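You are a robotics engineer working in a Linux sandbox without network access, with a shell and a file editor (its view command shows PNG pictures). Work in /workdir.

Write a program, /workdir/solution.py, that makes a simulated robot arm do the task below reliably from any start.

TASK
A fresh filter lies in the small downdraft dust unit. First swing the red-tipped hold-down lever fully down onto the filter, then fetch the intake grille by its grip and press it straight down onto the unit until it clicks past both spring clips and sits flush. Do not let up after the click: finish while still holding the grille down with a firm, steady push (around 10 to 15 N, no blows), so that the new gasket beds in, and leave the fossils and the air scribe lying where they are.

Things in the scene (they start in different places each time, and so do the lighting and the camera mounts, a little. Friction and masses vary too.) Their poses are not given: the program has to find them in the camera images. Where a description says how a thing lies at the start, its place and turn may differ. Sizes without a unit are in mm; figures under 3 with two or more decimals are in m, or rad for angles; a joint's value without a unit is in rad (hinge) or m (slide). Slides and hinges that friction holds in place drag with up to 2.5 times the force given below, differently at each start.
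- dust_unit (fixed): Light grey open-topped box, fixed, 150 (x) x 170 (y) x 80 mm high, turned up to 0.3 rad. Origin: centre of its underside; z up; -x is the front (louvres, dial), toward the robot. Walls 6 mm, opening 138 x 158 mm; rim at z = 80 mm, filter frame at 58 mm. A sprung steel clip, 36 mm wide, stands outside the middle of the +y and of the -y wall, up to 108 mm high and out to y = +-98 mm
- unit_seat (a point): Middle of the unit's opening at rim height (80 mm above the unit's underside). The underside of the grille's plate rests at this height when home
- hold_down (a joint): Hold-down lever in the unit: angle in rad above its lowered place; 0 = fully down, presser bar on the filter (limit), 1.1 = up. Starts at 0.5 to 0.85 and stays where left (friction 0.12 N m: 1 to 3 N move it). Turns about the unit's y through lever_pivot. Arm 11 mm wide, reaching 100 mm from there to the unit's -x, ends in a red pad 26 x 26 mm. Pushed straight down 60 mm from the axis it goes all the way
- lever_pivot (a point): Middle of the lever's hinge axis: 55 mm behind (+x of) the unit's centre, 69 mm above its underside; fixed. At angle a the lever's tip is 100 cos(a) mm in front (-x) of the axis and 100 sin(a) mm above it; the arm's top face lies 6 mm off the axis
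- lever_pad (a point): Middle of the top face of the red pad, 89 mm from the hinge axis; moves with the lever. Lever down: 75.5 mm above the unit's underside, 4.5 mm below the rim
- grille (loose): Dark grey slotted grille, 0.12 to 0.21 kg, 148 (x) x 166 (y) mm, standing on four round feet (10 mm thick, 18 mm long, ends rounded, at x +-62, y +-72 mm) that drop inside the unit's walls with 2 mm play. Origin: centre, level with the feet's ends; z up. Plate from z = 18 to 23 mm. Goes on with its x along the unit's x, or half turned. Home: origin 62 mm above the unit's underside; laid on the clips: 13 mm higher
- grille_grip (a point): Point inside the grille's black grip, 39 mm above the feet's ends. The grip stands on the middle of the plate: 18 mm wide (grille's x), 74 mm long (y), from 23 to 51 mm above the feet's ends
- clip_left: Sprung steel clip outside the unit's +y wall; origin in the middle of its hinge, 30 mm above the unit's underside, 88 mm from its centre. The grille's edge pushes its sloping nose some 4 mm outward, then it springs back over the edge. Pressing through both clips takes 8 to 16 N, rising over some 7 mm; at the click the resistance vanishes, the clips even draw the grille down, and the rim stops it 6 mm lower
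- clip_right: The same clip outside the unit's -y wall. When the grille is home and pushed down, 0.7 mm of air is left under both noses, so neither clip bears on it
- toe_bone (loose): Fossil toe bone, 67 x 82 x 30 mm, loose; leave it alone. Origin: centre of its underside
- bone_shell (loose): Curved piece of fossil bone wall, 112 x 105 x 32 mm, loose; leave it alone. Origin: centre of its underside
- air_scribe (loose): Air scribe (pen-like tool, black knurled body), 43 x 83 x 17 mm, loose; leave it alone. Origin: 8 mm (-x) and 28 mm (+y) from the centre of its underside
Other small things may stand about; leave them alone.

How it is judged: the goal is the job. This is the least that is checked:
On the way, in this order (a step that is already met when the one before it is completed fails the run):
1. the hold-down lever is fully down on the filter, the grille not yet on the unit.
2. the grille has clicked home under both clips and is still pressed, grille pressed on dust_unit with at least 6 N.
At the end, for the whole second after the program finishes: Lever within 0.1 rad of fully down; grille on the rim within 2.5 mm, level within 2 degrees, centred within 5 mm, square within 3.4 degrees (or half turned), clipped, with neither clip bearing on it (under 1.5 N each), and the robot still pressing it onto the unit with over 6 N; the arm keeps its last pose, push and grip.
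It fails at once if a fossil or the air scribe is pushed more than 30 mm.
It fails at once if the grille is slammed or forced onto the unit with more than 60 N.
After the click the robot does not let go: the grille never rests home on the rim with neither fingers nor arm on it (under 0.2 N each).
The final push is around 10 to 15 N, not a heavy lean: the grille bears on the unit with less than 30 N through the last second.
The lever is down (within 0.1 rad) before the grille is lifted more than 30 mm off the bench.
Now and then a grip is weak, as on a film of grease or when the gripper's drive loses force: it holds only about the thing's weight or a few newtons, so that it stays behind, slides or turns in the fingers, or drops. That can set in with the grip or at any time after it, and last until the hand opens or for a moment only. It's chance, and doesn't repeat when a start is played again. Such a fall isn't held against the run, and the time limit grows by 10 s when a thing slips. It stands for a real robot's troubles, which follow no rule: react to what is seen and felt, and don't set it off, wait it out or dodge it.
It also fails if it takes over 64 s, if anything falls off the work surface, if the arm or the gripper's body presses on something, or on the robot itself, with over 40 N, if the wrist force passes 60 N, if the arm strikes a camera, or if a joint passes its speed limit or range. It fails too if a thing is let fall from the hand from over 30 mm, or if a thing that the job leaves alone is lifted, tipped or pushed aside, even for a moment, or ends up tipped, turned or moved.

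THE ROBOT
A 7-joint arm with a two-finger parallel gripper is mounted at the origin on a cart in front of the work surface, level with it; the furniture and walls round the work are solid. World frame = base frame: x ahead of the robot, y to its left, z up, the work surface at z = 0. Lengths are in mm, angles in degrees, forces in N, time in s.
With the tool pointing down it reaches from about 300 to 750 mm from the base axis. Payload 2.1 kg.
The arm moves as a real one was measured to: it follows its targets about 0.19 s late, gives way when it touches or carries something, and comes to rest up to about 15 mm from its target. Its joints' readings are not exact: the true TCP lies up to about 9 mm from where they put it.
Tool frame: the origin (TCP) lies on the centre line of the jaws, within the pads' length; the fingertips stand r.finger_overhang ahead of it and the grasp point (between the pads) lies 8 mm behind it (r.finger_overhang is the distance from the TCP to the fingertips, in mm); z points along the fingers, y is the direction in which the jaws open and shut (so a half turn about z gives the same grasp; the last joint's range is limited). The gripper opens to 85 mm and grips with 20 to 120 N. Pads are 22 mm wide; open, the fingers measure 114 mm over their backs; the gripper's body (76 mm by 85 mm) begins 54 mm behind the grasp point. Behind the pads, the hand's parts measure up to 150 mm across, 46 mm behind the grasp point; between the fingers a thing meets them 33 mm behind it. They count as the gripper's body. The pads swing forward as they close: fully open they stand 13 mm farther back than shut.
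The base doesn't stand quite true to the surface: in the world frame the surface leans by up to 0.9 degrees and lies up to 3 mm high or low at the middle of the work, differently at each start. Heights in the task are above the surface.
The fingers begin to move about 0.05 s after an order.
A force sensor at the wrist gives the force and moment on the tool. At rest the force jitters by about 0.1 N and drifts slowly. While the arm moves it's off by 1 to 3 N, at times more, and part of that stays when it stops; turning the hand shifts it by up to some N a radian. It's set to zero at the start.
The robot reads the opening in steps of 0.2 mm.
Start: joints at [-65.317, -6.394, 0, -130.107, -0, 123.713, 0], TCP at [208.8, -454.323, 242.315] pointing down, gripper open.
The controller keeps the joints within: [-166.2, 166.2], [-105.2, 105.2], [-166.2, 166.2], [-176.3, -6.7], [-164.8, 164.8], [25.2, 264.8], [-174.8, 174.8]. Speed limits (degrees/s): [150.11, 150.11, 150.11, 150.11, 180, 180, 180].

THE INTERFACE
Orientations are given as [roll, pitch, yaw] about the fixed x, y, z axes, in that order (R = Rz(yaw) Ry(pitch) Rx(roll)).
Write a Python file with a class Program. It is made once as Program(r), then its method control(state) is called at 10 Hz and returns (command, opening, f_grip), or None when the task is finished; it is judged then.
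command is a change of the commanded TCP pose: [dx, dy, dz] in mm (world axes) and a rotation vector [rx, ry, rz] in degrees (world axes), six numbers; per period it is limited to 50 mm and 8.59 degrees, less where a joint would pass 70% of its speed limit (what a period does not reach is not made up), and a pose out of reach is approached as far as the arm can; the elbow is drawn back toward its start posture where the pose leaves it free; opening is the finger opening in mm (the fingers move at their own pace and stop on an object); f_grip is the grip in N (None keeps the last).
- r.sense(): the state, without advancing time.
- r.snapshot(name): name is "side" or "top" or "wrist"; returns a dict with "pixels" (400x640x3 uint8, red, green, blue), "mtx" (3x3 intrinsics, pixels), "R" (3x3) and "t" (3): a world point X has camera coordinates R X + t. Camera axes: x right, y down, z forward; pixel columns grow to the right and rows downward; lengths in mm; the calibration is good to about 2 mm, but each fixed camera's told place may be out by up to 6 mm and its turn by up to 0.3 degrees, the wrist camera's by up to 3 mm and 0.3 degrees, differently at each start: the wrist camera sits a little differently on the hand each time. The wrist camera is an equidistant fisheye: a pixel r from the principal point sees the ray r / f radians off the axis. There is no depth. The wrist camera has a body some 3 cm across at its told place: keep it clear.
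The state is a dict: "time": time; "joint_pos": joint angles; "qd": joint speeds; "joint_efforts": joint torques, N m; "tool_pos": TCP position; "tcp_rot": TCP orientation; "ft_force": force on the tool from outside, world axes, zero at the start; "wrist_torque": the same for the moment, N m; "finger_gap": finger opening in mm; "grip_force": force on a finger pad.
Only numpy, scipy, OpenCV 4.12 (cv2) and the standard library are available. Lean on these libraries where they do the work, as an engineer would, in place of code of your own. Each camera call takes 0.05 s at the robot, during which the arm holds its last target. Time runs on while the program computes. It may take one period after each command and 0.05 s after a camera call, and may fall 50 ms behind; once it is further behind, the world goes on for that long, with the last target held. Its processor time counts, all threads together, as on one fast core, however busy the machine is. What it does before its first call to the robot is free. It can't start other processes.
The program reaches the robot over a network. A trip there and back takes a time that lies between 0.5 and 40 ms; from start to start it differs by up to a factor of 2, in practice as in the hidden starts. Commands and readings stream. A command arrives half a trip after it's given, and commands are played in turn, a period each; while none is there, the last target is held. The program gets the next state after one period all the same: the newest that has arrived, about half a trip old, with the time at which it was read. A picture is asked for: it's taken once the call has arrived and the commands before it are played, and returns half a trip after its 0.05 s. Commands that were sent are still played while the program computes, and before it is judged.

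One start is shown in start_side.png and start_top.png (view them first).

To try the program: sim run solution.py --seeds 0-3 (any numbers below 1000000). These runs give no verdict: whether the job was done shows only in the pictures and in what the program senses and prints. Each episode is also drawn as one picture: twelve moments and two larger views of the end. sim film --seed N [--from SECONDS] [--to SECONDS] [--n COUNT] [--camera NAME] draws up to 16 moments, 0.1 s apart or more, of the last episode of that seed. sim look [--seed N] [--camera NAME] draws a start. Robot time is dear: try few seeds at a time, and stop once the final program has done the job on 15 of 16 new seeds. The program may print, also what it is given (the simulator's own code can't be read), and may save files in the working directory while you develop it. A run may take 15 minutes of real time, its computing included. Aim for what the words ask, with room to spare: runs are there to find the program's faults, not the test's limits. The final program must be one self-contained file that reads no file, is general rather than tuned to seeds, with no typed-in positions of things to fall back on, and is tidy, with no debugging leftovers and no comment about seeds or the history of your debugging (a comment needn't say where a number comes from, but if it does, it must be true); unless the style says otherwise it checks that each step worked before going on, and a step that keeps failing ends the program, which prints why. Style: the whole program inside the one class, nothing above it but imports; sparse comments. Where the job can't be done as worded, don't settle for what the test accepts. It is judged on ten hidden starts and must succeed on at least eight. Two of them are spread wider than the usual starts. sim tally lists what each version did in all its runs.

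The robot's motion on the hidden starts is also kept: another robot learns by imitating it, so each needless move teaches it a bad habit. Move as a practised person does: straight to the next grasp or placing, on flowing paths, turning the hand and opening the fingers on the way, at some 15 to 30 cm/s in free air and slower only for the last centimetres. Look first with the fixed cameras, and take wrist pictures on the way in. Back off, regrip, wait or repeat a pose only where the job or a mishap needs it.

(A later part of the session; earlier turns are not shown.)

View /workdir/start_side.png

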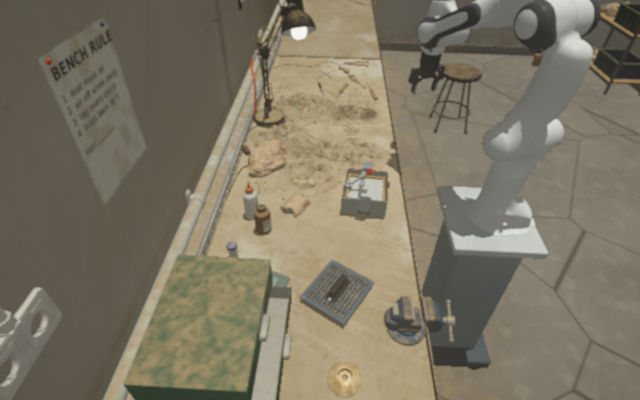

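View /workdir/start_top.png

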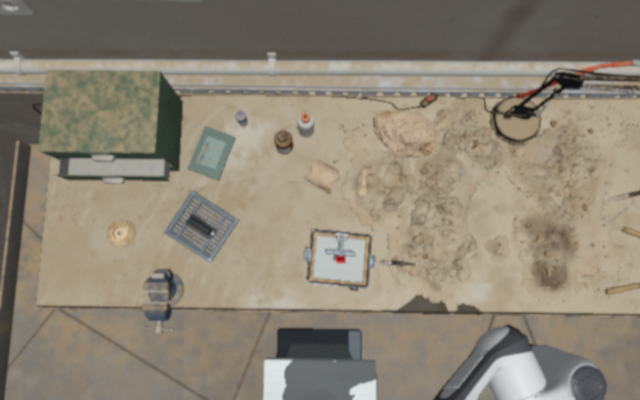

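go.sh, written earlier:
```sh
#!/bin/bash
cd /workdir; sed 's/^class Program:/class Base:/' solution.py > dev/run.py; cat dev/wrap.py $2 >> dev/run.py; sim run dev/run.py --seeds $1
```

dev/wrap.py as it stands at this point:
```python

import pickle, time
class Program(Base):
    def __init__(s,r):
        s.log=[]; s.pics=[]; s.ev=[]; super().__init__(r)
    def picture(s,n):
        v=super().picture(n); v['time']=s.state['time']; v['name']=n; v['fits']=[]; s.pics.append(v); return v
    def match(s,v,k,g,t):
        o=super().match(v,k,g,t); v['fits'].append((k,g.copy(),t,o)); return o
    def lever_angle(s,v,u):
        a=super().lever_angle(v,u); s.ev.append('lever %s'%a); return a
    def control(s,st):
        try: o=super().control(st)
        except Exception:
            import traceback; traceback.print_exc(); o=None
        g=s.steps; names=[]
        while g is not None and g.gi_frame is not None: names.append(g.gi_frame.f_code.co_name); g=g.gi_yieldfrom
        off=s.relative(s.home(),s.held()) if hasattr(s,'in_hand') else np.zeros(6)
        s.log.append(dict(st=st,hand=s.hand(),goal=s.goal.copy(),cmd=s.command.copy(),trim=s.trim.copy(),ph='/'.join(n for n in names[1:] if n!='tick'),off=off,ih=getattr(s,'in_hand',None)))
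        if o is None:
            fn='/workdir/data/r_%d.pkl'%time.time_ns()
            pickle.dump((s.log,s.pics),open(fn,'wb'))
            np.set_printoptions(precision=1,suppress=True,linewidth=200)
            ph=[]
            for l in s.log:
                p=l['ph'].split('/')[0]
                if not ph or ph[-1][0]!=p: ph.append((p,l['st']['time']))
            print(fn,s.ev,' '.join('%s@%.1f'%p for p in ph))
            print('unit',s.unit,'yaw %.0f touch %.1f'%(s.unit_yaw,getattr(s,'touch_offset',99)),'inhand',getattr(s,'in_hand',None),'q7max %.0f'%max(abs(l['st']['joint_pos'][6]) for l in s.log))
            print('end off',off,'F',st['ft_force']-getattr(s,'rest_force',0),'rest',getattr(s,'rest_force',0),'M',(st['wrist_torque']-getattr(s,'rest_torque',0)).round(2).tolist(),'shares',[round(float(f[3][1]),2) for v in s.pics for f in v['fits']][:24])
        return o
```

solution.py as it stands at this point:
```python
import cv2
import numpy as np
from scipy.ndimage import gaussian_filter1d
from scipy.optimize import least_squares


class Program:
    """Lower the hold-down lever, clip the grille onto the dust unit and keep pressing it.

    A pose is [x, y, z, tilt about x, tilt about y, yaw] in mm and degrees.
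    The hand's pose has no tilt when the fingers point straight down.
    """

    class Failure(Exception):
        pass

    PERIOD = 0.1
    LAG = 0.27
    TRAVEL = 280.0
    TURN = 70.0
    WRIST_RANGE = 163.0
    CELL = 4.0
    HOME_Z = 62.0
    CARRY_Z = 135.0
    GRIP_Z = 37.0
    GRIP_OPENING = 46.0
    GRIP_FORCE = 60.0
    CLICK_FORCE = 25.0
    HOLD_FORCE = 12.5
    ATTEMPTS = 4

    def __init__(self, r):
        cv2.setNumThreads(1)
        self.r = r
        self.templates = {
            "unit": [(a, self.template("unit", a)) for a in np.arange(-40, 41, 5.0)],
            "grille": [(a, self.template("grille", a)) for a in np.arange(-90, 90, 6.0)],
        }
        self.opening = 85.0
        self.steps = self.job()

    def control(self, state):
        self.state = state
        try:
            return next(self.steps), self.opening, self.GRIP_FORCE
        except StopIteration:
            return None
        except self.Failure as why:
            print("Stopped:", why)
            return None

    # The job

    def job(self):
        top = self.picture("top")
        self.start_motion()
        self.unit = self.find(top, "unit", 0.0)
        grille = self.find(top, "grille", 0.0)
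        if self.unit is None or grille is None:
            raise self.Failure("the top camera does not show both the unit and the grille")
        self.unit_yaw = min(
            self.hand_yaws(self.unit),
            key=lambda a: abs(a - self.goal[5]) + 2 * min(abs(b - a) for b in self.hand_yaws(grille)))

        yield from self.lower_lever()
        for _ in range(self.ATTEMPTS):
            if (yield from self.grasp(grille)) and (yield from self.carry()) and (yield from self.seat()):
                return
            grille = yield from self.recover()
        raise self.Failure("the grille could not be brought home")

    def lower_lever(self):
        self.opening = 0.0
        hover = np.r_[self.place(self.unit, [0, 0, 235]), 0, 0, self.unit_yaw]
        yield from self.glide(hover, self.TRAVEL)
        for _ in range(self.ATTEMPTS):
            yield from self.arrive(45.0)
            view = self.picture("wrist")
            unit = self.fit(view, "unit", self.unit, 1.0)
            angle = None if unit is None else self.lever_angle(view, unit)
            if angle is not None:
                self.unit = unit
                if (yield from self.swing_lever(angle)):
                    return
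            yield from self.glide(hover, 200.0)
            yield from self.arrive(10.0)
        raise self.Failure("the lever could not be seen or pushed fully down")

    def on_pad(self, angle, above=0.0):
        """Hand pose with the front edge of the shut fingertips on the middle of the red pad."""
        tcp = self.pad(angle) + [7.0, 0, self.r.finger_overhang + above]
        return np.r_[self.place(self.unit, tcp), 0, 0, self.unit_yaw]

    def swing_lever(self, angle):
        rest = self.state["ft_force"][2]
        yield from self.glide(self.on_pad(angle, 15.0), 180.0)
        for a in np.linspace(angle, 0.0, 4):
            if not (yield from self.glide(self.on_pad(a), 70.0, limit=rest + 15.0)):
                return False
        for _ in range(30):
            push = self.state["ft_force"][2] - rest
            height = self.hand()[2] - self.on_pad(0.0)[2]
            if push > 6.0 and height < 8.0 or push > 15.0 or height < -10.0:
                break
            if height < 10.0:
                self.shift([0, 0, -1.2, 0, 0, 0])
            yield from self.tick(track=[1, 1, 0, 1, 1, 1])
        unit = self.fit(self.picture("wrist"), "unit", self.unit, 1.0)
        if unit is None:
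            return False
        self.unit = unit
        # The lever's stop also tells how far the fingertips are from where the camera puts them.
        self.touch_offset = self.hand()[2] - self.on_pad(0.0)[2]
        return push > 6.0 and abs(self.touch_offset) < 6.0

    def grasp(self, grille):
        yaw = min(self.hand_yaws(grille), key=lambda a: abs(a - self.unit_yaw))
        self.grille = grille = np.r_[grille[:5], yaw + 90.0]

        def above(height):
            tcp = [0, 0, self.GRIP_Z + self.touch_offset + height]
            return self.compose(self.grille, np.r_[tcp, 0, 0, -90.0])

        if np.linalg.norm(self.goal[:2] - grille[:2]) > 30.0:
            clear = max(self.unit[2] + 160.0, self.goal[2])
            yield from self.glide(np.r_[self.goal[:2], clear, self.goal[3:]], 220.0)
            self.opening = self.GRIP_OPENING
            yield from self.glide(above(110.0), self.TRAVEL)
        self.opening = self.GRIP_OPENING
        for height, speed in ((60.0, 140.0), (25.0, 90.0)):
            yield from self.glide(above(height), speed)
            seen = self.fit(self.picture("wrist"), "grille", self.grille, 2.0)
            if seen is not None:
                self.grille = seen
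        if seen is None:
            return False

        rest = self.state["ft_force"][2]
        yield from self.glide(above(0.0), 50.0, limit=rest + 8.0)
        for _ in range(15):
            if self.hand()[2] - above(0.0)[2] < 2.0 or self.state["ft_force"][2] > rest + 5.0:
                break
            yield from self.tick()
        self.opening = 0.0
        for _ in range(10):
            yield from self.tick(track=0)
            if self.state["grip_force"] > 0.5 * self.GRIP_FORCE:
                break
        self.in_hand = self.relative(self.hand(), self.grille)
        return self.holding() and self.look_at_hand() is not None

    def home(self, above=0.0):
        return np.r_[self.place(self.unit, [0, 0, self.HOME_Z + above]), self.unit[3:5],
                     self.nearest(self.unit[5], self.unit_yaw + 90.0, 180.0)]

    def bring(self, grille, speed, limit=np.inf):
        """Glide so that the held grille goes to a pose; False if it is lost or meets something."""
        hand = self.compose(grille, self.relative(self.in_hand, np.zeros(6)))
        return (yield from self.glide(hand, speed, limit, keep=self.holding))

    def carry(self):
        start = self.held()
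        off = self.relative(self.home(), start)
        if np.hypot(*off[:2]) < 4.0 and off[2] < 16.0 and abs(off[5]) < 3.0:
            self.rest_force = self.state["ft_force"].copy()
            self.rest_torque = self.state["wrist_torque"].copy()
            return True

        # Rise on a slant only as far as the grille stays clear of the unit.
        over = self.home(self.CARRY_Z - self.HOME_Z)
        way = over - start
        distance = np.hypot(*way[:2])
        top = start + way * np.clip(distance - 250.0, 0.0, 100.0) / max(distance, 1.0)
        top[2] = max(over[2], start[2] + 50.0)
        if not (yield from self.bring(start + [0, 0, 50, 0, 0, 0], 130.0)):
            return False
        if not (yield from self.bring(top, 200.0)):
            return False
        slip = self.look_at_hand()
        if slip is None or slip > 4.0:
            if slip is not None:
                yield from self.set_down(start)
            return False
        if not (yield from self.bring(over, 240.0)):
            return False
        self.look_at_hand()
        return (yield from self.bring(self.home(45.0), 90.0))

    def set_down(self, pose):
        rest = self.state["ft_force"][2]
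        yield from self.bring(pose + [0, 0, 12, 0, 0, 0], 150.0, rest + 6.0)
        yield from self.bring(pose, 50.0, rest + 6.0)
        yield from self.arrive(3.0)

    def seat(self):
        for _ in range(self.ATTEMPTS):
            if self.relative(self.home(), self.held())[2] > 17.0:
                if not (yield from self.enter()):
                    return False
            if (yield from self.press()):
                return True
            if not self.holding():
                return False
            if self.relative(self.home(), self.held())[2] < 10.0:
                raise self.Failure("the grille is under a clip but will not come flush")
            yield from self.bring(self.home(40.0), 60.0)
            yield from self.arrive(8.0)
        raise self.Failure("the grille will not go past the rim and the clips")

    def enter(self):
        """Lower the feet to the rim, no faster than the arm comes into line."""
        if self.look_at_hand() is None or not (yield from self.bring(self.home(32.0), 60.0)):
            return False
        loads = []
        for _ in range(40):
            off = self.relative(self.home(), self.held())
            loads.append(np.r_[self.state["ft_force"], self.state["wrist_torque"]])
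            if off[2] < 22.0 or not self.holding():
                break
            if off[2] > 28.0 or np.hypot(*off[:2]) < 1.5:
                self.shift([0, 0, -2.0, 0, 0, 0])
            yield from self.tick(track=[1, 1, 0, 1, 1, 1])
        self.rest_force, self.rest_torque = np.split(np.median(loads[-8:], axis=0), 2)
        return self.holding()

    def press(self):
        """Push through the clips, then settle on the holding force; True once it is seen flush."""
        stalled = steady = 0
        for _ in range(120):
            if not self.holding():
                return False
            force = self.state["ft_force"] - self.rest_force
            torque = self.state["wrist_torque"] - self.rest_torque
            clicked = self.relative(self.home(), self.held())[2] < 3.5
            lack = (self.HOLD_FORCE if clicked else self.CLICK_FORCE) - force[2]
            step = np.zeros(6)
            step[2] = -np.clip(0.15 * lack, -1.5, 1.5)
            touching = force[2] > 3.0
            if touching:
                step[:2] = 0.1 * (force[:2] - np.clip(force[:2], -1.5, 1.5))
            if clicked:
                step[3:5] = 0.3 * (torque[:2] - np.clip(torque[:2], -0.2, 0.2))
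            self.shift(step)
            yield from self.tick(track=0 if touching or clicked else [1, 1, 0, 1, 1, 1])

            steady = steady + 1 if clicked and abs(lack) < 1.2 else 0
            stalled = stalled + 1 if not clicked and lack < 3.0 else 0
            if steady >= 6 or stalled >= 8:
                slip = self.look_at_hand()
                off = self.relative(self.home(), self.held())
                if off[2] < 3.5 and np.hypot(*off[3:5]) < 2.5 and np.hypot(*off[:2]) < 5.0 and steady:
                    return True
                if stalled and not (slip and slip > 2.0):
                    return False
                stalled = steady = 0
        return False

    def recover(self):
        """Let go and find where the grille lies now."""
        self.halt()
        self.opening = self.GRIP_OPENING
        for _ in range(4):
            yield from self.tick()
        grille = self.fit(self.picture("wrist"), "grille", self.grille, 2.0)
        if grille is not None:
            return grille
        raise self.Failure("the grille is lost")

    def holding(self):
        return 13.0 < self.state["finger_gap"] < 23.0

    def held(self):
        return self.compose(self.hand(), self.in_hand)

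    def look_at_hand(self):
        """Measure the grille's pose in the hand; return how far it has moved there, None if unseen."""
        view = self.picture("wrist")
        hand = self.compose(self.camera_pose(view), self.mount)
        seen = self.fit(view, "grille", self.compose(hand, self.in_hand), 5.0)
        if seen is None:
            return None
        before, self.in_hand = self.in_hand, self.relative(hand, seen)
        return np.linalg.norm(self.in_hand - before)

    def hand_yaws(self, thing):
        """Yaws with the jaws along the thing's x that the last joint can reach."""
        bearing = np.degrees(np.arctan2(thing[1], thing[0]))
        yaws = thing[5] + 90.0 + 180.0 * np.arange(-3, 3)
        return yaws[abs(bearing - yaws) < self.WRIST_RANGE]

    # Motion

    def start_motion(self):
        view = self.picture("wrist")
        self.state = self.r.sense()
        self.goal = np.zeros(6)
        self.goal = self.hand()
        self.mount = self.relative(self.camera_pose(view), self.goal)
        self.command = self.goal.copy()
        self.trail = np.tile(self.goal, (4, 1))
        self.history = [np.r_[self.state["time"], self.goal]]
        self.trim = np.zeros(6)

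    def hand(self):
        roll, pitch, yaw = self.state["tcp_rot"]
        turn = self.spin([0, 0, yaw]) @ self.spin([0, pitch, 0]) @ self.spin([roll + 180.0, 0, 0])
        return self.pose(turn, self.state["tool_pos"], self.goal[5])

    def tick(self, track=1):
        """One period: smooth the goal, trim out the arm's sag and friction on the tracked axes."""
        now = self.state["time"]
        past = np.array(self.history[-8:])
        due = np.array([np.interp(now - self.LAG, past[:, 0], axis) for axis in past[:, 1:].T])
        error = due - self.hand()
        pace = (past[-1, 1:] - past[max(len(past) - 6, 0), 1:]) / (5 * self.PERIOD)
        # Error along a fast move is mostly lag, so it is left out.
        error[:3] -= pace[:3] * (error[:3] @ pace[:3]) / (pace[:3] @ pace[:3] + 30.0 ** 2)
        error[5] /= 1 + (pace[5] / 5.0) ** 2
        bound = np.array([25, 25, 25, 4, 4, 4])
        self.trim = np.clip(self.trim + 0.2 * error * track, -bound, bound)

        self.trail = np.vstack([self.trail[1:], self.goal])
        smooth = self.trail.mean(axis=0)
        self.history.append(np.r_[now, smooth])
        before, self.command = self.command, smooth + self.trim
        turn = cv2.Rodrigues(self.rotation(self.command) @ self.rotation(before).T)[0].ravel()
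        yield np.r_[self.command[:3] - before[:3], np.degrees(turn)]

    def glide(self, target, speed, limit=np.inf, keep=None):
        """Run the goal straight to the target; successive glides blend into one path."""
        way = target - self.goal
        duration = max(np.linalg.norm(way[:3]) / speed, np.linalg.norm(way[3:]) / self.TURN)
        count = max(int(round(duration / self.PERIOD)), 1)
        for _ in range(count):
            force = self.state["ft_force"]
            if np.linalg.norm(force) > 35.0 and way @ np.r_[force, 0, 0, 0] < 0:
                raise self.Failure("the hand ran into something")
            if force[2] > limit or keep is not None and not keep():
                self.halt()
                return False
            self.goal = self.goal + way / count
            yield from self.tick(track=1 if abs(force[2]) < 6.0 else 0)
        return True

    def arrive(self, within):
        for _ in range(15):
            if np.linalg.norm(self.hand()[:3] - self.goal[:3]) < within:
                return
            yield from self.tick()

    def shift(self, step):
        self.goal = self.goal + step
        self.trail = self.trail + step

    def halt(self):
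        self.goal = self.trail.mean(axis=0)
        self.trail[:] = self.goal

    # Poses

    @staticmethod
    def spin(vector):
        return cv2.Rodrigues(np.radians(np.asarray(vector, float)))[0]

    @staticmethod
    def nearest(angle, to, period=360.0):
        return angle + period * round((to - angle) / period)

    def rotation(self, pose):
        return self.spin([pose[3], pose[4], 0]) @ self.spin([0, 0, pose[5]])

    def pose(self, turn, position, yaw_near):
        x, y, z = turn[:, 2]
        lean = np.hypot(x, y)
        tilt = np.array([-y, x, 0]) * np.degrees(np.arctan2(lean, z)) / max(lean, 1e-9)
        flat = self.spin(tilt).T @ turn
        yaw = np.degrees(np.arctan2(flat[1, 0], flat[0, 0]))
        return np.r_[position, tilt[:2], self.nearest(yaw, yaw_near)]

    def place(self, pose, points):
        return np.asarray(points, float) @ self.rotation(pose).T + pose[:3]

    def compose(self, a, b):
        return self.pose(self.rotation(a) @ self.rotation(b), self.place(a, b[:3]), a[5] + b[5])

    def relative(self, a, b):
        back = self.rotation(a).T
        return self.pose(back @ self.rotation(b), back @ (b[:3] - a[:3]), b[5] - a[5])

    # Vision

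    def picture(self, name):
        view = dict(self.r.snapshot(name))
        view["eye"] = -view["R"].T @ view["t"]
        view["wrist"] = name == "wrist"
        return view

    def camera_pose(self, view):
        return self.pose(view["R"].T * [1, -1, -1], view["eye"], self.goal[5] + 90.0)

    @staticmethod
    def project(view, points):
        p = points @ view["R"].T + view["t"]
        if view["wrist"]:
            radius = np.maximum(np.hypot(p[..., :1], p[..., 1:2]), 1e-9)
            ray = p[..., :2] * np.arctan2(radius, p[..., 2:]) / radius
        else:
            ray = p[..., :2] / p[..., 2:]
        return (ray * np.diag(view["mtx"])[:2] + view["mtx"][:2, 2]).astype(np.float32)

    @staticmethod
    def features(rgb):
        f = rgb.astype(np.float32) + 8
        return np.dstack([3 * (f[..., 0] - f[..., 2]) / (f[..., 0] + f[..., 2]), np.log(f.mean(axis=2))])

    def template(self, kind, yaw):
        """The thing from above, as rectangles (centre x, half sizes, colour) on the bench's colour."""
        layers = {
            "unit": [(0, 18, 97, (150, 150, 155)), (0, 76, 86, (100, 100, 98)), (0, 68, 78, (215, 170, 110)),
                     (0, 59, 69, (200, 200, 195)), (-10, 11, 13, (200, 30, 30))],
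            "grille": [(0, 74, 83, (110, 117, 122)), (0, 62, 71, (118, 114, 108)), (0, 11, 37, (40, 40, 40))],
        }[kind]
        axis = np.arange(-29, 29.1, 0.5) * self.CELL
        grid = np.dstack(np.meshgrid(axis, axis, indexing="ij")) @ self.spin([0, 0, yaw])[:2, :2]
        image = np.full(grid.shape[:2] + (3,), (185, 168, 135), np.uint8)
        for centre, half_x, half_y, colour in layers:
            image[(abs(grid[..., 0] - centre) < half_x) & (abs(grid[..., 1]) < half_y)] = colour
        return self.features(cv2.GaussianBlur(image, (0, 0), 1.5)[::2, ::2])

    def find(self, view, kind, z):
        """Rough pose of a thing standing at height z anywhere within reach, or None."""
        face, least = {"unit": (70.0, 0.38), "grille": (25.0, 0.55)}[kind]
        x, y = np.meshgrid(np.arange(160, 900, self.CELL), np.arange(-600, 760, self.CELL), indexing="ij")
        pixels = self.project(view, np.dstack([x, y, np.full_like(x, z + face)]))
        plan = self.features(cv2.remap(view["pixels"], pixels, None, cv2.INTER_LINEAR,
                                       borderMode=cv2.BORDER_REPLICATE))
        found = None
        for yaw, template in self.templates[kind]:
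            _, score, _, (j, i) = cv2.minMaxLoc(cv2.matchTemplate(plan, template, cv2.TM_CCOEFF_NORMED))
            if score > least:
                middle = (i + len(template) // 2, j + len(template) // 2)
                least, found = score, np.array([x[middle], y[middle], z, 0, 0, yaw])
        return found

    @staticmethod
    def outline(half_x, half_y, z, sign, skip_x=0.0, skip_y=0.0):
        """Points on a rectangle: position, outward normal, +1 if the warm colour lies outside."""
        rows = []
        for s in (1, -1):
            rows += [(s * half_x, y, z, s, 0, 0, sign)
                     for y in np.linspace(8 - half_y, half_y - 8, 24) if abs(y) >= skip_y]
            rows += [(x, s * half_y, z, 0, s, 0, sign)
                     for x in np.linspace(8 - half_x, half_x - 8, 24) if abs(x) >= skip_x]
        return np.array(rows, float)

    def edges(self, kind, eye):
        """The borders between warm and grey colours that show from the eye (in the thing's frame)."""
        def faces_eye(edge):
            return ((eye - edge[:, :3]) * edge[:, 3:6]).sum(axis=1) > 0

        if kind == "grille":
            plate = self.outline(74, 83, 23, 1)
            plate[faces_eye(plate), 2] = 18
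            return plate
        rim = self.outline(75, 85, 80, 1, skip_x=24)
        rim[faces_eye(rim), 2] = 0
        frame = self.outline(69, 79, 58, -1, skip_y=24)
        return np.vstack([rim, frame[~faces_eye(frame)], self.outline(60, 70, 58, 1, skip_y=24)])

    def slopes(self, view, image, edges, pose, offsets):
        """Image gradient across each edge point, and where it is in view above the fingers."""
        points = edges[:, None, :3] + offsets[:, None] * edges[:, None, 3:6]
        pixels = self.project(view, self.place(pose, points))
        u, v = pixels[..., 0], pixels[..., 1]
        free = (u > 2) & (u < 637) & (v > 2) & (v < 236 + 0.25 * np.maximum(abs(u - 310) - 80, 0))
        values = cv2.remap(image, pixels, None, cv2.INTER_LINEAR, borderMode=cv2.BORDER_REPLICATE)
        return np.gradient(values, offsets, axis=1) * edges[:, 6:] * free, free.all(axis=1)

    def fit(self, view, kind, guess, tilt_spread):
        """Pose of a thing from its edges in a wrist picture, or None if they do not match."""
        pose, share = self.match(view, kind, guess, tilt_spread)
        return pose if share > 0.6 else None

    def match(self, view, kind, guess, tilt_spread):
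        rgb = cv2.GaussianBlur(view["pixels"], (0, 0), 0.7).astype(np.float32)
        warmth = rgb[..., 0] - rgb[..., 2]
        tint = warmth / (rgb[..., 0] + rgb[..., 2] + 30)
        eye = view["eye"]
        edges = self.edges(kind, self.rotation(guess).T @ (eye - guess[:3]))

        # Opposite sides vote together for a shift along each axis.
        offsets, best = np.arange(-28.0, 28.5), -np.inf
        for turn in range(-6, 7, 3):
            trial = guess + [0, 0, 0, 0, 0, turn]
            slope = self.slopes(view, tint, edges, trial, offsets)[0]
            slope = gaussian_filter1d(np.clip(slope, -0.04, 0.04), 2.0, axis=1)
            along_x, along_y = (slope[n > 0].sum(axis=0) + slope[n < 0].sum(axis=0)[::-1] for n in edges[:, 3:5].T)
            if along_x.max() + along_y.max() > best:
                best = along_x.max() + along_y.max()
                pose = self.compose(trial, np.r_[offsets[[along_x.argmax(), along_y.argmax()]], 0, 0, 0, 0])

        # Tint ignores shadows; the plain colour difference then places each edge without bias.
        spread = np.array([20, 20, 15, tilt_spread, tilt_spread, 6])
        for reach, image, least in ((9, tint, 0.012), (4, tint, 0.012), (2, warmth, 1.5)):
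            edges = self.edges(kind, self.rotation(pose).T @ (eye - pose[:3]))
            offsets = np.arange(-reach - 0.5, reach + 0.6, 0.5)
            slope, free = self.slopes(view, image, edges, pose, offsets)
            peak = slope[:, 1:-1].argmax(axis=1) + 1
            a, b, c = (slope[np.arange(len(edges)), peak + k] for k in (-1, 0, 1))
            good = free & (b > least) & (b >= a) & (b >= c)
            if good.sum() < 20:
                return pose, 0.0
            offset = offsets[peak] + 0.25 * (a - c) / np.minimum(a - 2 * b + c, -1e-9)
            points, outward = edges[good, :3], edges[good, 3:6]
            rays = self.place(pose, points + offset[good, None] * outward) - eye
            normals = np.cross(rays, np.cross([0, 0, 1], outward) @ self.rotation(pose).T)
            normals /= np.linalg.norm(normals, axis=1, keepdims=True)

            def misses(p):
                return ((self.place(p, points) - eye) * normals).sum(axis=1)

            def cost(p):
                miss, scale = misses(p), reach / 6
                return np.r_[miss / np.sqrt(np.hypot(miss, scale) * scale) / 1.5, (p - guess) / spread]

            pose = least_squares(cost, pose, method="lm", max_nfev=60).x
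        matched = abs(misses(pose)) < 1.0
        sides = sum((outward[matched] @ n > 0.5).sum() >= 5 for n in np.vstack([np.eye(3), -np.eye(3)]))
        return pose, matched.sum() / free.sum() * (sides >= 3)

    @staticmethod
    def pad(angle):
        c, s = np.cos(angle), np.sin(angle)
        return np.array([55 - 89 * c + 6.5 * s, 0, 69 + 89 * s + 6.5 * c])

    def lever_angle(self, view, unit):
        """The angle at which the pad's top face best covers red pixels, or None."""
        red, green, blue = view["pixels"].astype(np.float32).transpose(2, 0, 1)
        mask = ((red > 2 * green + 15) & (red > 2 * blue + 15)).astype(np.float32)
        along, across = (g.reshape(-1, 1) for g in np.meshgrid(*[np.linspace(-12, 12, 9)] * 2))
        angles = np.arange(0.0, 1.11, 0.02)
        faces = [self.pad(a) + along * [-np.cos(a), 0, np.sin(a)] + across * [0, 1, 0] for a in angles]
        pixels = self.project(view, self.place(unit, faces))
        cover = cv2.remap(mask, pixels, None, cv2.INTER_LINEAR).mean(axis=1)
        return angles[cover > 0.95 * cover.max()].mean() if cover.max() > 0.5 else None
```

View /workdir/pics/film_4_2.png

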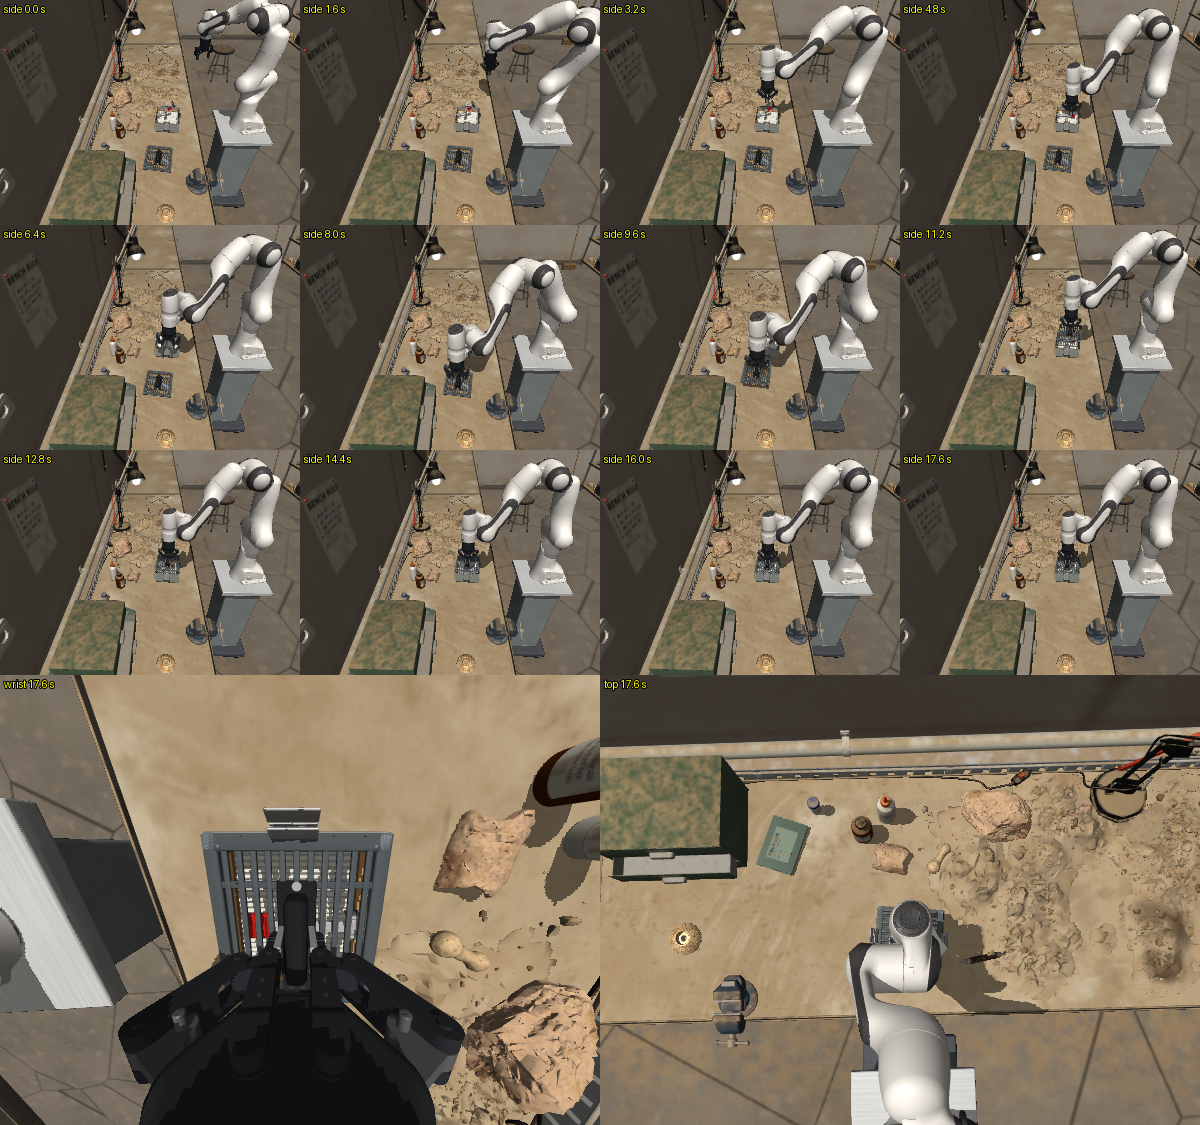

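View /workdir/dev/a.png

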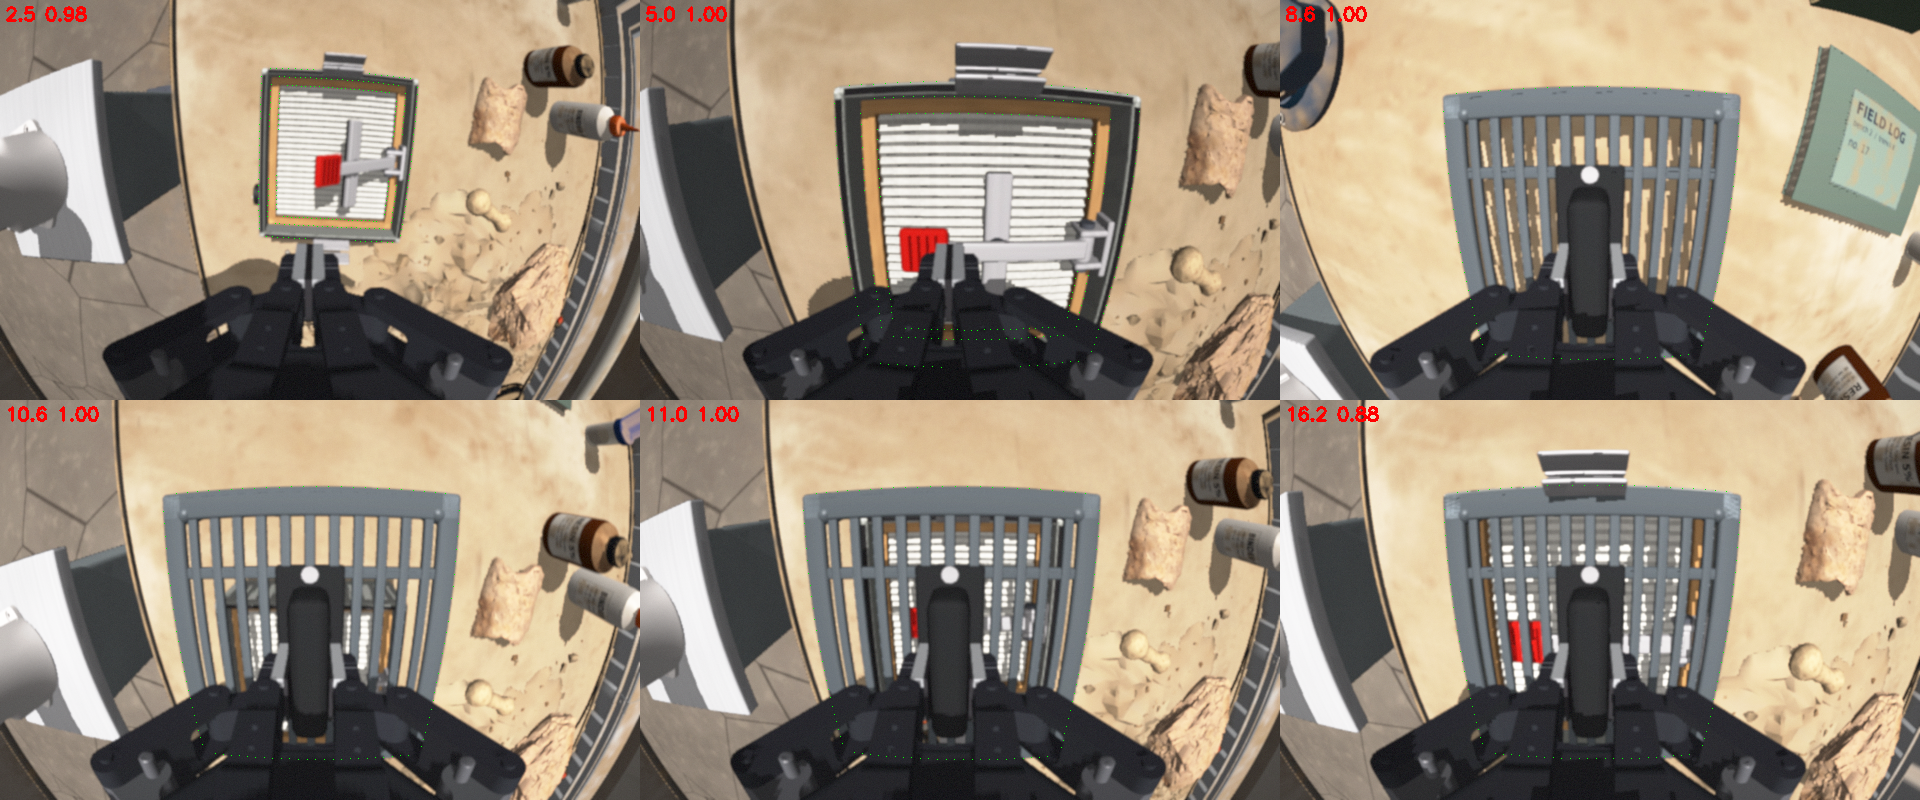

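```bash
cd /workdir; python3 - <<'E'
s=open('solution.py').read()
def rep(a,b):
    global s
    assert s.count(a)==1,a
    s=s.replace(a,b)
def between(a,b,new):
    global s
    i=s.index(a); j=s.index(b,i); s=s[:i]+new+s[j:]
rep("    ATTEMPTS = 4\n","    SENSOR_HEIGHT = 0.27\n    ATTEMPTS = 4\n    ALL_BUT_Z = np.array([1, 1, 0, 1, 1, 1])\n")
s=s.replace("track=[1, 1, 0, 1, 1, 1]","track=self.ALL_BUT_Z")
rep('''                if (yield from self.swing_lever(angle)):
                    return
''','''                if (yield from self.swing_lever(angle)):
                    yield from self.glide(np.r_[self.goal[:2], self.unit[2] + 160.0, self.goal[3:]], 220.0)
                    return
''')
rep('''"""Hand pose with the front edge of the shut fingertips on the middle of the red pad."""
        tcp = self.pad(angle) + [7.0, 0,''','''"""Hand pose with the shut fingertips on the red pad; on a slope only their front edge touches."""
        tcp = self.pad(angle) + [9.0 * np.sin(angle), 0,''')
rep('''            if height < 10.0:
                self.shift([0, 0, -1.2, 0, 0, 0])
''','''            self.shift([0, 0, -2.0, 0, 0, 0])
''')
between("        if np.linalg.norm(self.goal[:2] - grille[:2]) > 30.0:","        for height, speed in",'''        self.opening = self.GRIP_OPENING
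        if np.linalg.norm(self.goal[:2] - grille[:2]) > 60.0:
            yield from self.glide(above(110.0), self.TRAVEL)
''')
rep('''            if self.state["grip_force"] > 0.5 * self.GRIP_FORCE:
''','''            if self.state["finger_gap"] < 20.0:
''')
between("    def carry(self):","    def holding(self):",'''    def carry(self):
        start = self.held()
        off = self.relative(self.home(), start)
        if np.hypot(*off[:2]) < 4.0 and off[2] < 15.0 and abs(off[5]) < 3.0:
            self.rest = self.load()
            return True

        # Rise on a slant only as far as the grille stays clear of the unit.
        over = self.home(self.CARRY_Z - self.HOME_Z)
        way = over - start
        distance = np.hypot(*way[:2])
        top = start + way * np.clip(distance - 250.0, 0.0, 100.0) / max(distance, 1.0)
        top[2] = max(over[2], start[2] + 50.0)
        if not ((yield from self.bring(start + [0, 0, 50, 0, 0, 0], 130.0)) and (yield from self.bring(top, 200.0))):
            return False
        slip = self.look_at_hand()
        if slip is None or slip > 5.0:
            yield from self.set_down(start)
            return False
        return (yield from self.bring(over, 240.0)) and (yield from self.bring(self.home(45.0), 90.0))

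    def set_down(self, pose):
        limit = self.state["ft_force"][2] + 7.0
        for height, speed in ((30.0, 150.0), (-2.0, 50.0)):
            if not (yield from self.bring(pose + [0, 0, height, 0, 0, 0], speed, limit)):
                return
        yield from self.arrive(4.0)

    def seat(self):
        for _ in range(self.ATTEMPTS):
            if self.off_home()[2] > 15.0 and not (yield from self.enter()):
                return False
            if (yield from self.press()):
                return True
            if not self.holding():
                return False
            if self.off_home()[2] < 6.0:
                raise self.Failure("the grille is under a clip but will not come flush")
            # The feet that stand on the rim carry the load, so the opening lies the other way.
            load = self.load() - self.rest
            caught = np.array([-load[4], load[3]]) / max(load[2], 1.0) / 0.06
            self.unit[:2] -= 4.0 * np.clip(caught, -1.0, 1.0)
            yield from self.bring(self.home(34.0), 80.0)
            yield from self.arrive(6.0)
        raise self.Failure("the grille will not go past the rim and the clips")

    def enter(self):
        """Lower the feet to the rim, no faster than the arm comes into line."""
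        self.look_at_hand()
        if not (yield from self.bring(self.home(32.0), 60.0)):
            return False
        loads = []
        for _ in range(40):
            off = self.off_home()
            loads.append(self.load())
            if off[2] < 22.0 or not self.holding():
                break
            if np.hypot(*off[:2]) < 1.5 + 0.15 * (off[2] - 22.0):
                self.shift([0, 0, -2.5, 0, 0, 0])
            yield from self.tick(track=self.ALL_BUT_Z)
        self.rest = np.median(loads[-8:], axis=0)
        return self.holding()

    def press(self):
        """Push through the clips, then settle on the holding force; True once it is seen flush."""
        stalled = steady = 0
        for _ in range(120):
            if not self.holding():
                return False
            load = np.clip(self.load() - self.rest, -30.0, 30.0)
            height = self.off_home()[2]
            clicked = height < 3.5
            if clicked:
                lack = self.HOLD_FORCE - load[2]
                self.trim[2] -= np.clip(0.3 * lack, -1.5, 1.5)
                self.trim[3:5] += np.clip(0.3 * self.beyond(load[3:5], 0.3), -0.15, 0.15)
            else:
                lack = (12.0 if height > 15.5 else self.CLICK_FORCE) - load[2]
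                self.shift([0, 0, -np.clip(0.1 * lack + 0.6 * (load[2] < 7.0), -1.5, 2.2), 0, 0, 0])
            self.trim[:2] += np.clip(0.3 * self.beyond(load[:2], 1.0), -0.8, 0.8)
            yield from self.tick(track=0 if clicked else self.ALL_BUT_Z)

            steady = steady + 1 if clicked and abs(lack) < 1.0 else 0
            stalled = stalled + 1 if not clicked and lack < 4.0 else 0
            if steady >= 6 or stalled >= 6:
                slip = self.look_at_hand()
                off = self.off_home()
                if steady and off[2] < 3.5 and np.hypot(*off[3:5]) < 2.5 and np.hypot(*off[:2]) < 5.0:
                    return True
                if stalled and not (slip and slip > 2.0):
                    return False
                stalled = steady = 0
        return False

    def recover(self):
        """Open the hand and find where the grille lies now."""
        self.halt()
        self.opening = self.GRIP_OPENING
        for _ in range(4):
            yield from self.tick()
        grille = self.fit(self.picture("wrist"), "grille", self.grille, 2.0)
        spot = self.hand()[:2]
        for _ in range(self.ATTEMPTS):
            if grille is not None:
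                return grille
            if self.goal[2] < 170.0:
                yield from self.glide(np.r_[self.goal[:2], 170.0, self.goal[3:]], 200.0)
            lookout = np.r_[spot, 270.0, 0, 0, self.goal[5]]
            yield from self.glide(self.compose(lookout, np.array([50.0, 0, 0, 0, 0, 0])), self.TRAVEL)
            yield from self.arrive(15.0)
            grille, spot = self.search(spot)
        raise self.Failure("the grille is lost")

    def load(self):
        """Force on the hand, and its moment about the grille's plate rather than the sensor."""
        force = self.state["ft_force"]
        return np.r_[force, self.state["wrist_torque"] + np.cross([0, 0, self.SENSOR_HEIGHT], force)]

    @staticmethod
    def beyond(value, band):
        return value - np.clip(value, -band, band)

    def off_home(self):
        return self.relative(self.home(), self.held())

''')
between("        # Error along a fast move","        bound =",'''        # On a fast move the error is mostly lag and passing friction, which must not be learnt.
        across = np.hypot(*pace[:2])
        error /= 1 + (np.array([across, across, pace[2], across, across, 8 * pace[5]]) / 40.0) ** 2
''')
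rep("self.trim + 0.2 * error","self.trim + 0.22 * error")
rep("yield from self.tick(track=1 if abs(force[2]) < 6.0 else 0)","yield from self.tick()")
rep('''    @staticmethod
    def outline(''','''    def search(self, spot):
        """A fallen grille, flat or leaning, in the wrist view; failing that, where to look next."""
        view = self.picture("wrist")
        best, found = 0.5, None
        for z, tilts in ((0.0, (0, 12)), (35.0, (22, 35)), (80.0, (0, 14))):
            rough = self.find(view, "grille", z)
            if rough is None:
                continue
            for tilt in {(t * x, t * y) for t in tilts for x, y in ((1, 0), (-1, 0), (0, 1), (0, -1))}:
                guess = self.compose(rough, np.r_[0, 0, 0, tilt, 0])
                pose, share = self.match(view, "grille", guess, 10.0)
                if share > best:
                    best, found = share, pose
        if found is None:
            for name in ("top", "side"):
                rough = self.find(self.picture(name), "grille", 20.0)
                if rough is not None:
                    return None, rough[:2]
        return found, spot

    @staticmethod
    def outline(''')
open('solution.py','w').write(s)

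w=open('dev/wrap.py').read()
w=w.replace("""        try: o=super().control(st)
""","""        try: o=super().control(st) if not s.extra else None
""").replace("s.ev=[];","s.ev=[]; s.extra=0;").replace("""        if o is None:
            fn""","""        if o is None and s.extra<s.EXTRA:
            s.extra+=1; return np.zeros(6),s.opening,None
        if o is None:
            fn""").replace("class Program(Base):","class Program(Base):\n    EXTRA=0")
w=w.replace("""'F',st['ft_force']-getattr(s,'rest_force',0),'rest',getattr(s,'rest_force',0),'M',(st['wrist_torque']-getattr(s,'rest_torque',0)).round(2).tolist()""","""'load',(s.load()-getattr(s,'rest',0)).round(2).tolist(),'rest',getattr(s,'rest',0),'tilts g',getattr(s,'grille',np.zeros(6))[3:5],'end',s.held()[3:5] if hasattr(s,'in_hand') else 0,'mingrip %.0f'%min([l['st']['grip_force'] for l in s.log if l['ph'][:4] in('carr','seat')][2:]+[99])""")
open('dev/wrap.py','w').write(w)
E
echo "Program.EXTRA=12" > dev/extra.py; dev/go.sh 0-1 dev/extra.py;  dev/go.sh 3-4 dev/extra.py
```

```text
seed 0: ran (18.88 s, 0.27 s of it while the program computed)
  peaks (forces smoothed over 0.04 s; joint_speed as a share of its limit): {'wrist_N': 27.19, 'joint_speed': 0.31}
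  printed:
    /workdir/data/r_1799215447961940768.pkl ['lever 0.78'] lower_lever@0.0 grasp@5.2 carry@8.7 seat@11.4 @16.3
    unit [560.5  25.   -0.4  -0.5  -1.   -7.7] yaw -100 touch 2.1 inhand [ -0.4   1.9 -35.8   0.2  -0.   89.8] q7max 130
    end off [-0.3  0.   0.6  0.1  0.7  0. ] load [-1.17, -0.87, 12.58, -0.32, -0.06, -0.28] rest [ 0.3 -0.1 -1.2  0.   0.   0. ] tilts g [-0.  -0.3] end [-0.3 -0.3] mingrip 61 shares [0.88, 1.0, 1.0, 1.0, 1.0, 1.0, 1.0, 0.88]
seed 1: ran (17.73 s, 0.23 s of it while the program computed)
  peaks (forces smoothed over 0.04 s; joint_speed as a share of its limit): {'wrist_N': 13.09, 'joint_speed': 0.23}
  printed:
    /workdir/data/r_1799215447316944919.pkl ['lever 0.62'] lower_lever@0.0 grasp@5.6 carry@8.7 seat@10.9 @15.2
    unit [617.7  60.8  -5.2  -0.5  -1.4  24.3] yaw -65 touch 3.9 inhand [ -3.4  -1.5 -40.1  -2.5   1.2  90. ] q7max 77
    end off [-0.2  0.2  3.3  0.5  1.1  0. ] load [1.03, -1.07, 12.42, -0.28, 1.26, -0.14] rest [ 0.1  0.1 -1.3 -0.   0.1 -0. ] tilts g [-0.3 -0.2] end [-0.4 -0.1] mingrip 60 shares [0.97, 0.87, 1.0, 1.0, 1.0, 1.0, 1.0, 0.94]
seed 0 drawn, picture: /workdir/pics/film_6_0.png
seed 1 drawn, picture: /workdir/pics/film_6_1.png
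2 run
seed 3: ran (18.82 s, 0.19 s of it while the program computed)
  peaks (forces smoothed over 0.04 s; joint_speed as a share of its limit): {'wrist_N': 20.08, 'joint_speed': 0.24}
  printed:
    /workdir/data/r_1799215482269810103.pkl ['lever 0.53'] lower_lever@0.0 grasp@4.5 carry@8.1 seat@10.9 @16.3
    unit [520.6 -41.7  -6.8  -0.5  -2.1  11.7] yaw -80 touch 2.2 inhand [ -2.8   1.  -36.   -2.8   0.8  90. ] q7max 109
    end off [-0.4  0.5  3.2  0.3  1.3 -0. ] load [0.81, -1.06, 12.49, -0.36, 1.13, -0.11] rest [-0.   0.  -2.2  0.   0.1  0. ] tilts g [-0.6 -0.3] end [-0.4 -0.8] mingrip 60 shares [0.93, 1.0, 1.0, 1.0, 1.0, 0.98, 1.0, 0.9]
seed 4: ran (16.92 s, 0.28 s of it while the program computed)
  peaks (forces smoothed over 0.04 s; joint_speed as a share of its limit): {'wrist_N': 22.48, 'joint_speed': 0.24}
  printed:
    Stopped: the lever could not be seen or pushed fully down
    /workdir/data/r_1799215479099259283.pkl ['lever 0.72', 'lever 0.02', 'lever 0.05000000000000001', 'lever 0.01'] lower_lever@0.0 @14.4
    unit [472.6  21.7  -2.4  -0.4  -1.7  -5.1] yaw 85 touch 6.1 inhand None q7max 84
    end off [0. 0. 0. 0. 0. 0.] load [1.14, -0.34, 1.29, 0.04, 0.37, 0.01] rest 0 tilts g [0. 0.] end 0 mingrip 99 shares [0.94, 0.93, 0.98, 0.96, 0.97, 0.96, 0.98, 0.97]
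seed 3 drawn, picture: /workdir/pics/film_8_3.png
seed 4 drawn, picture: /workdir/pics/film_8_4.png
2 run
```

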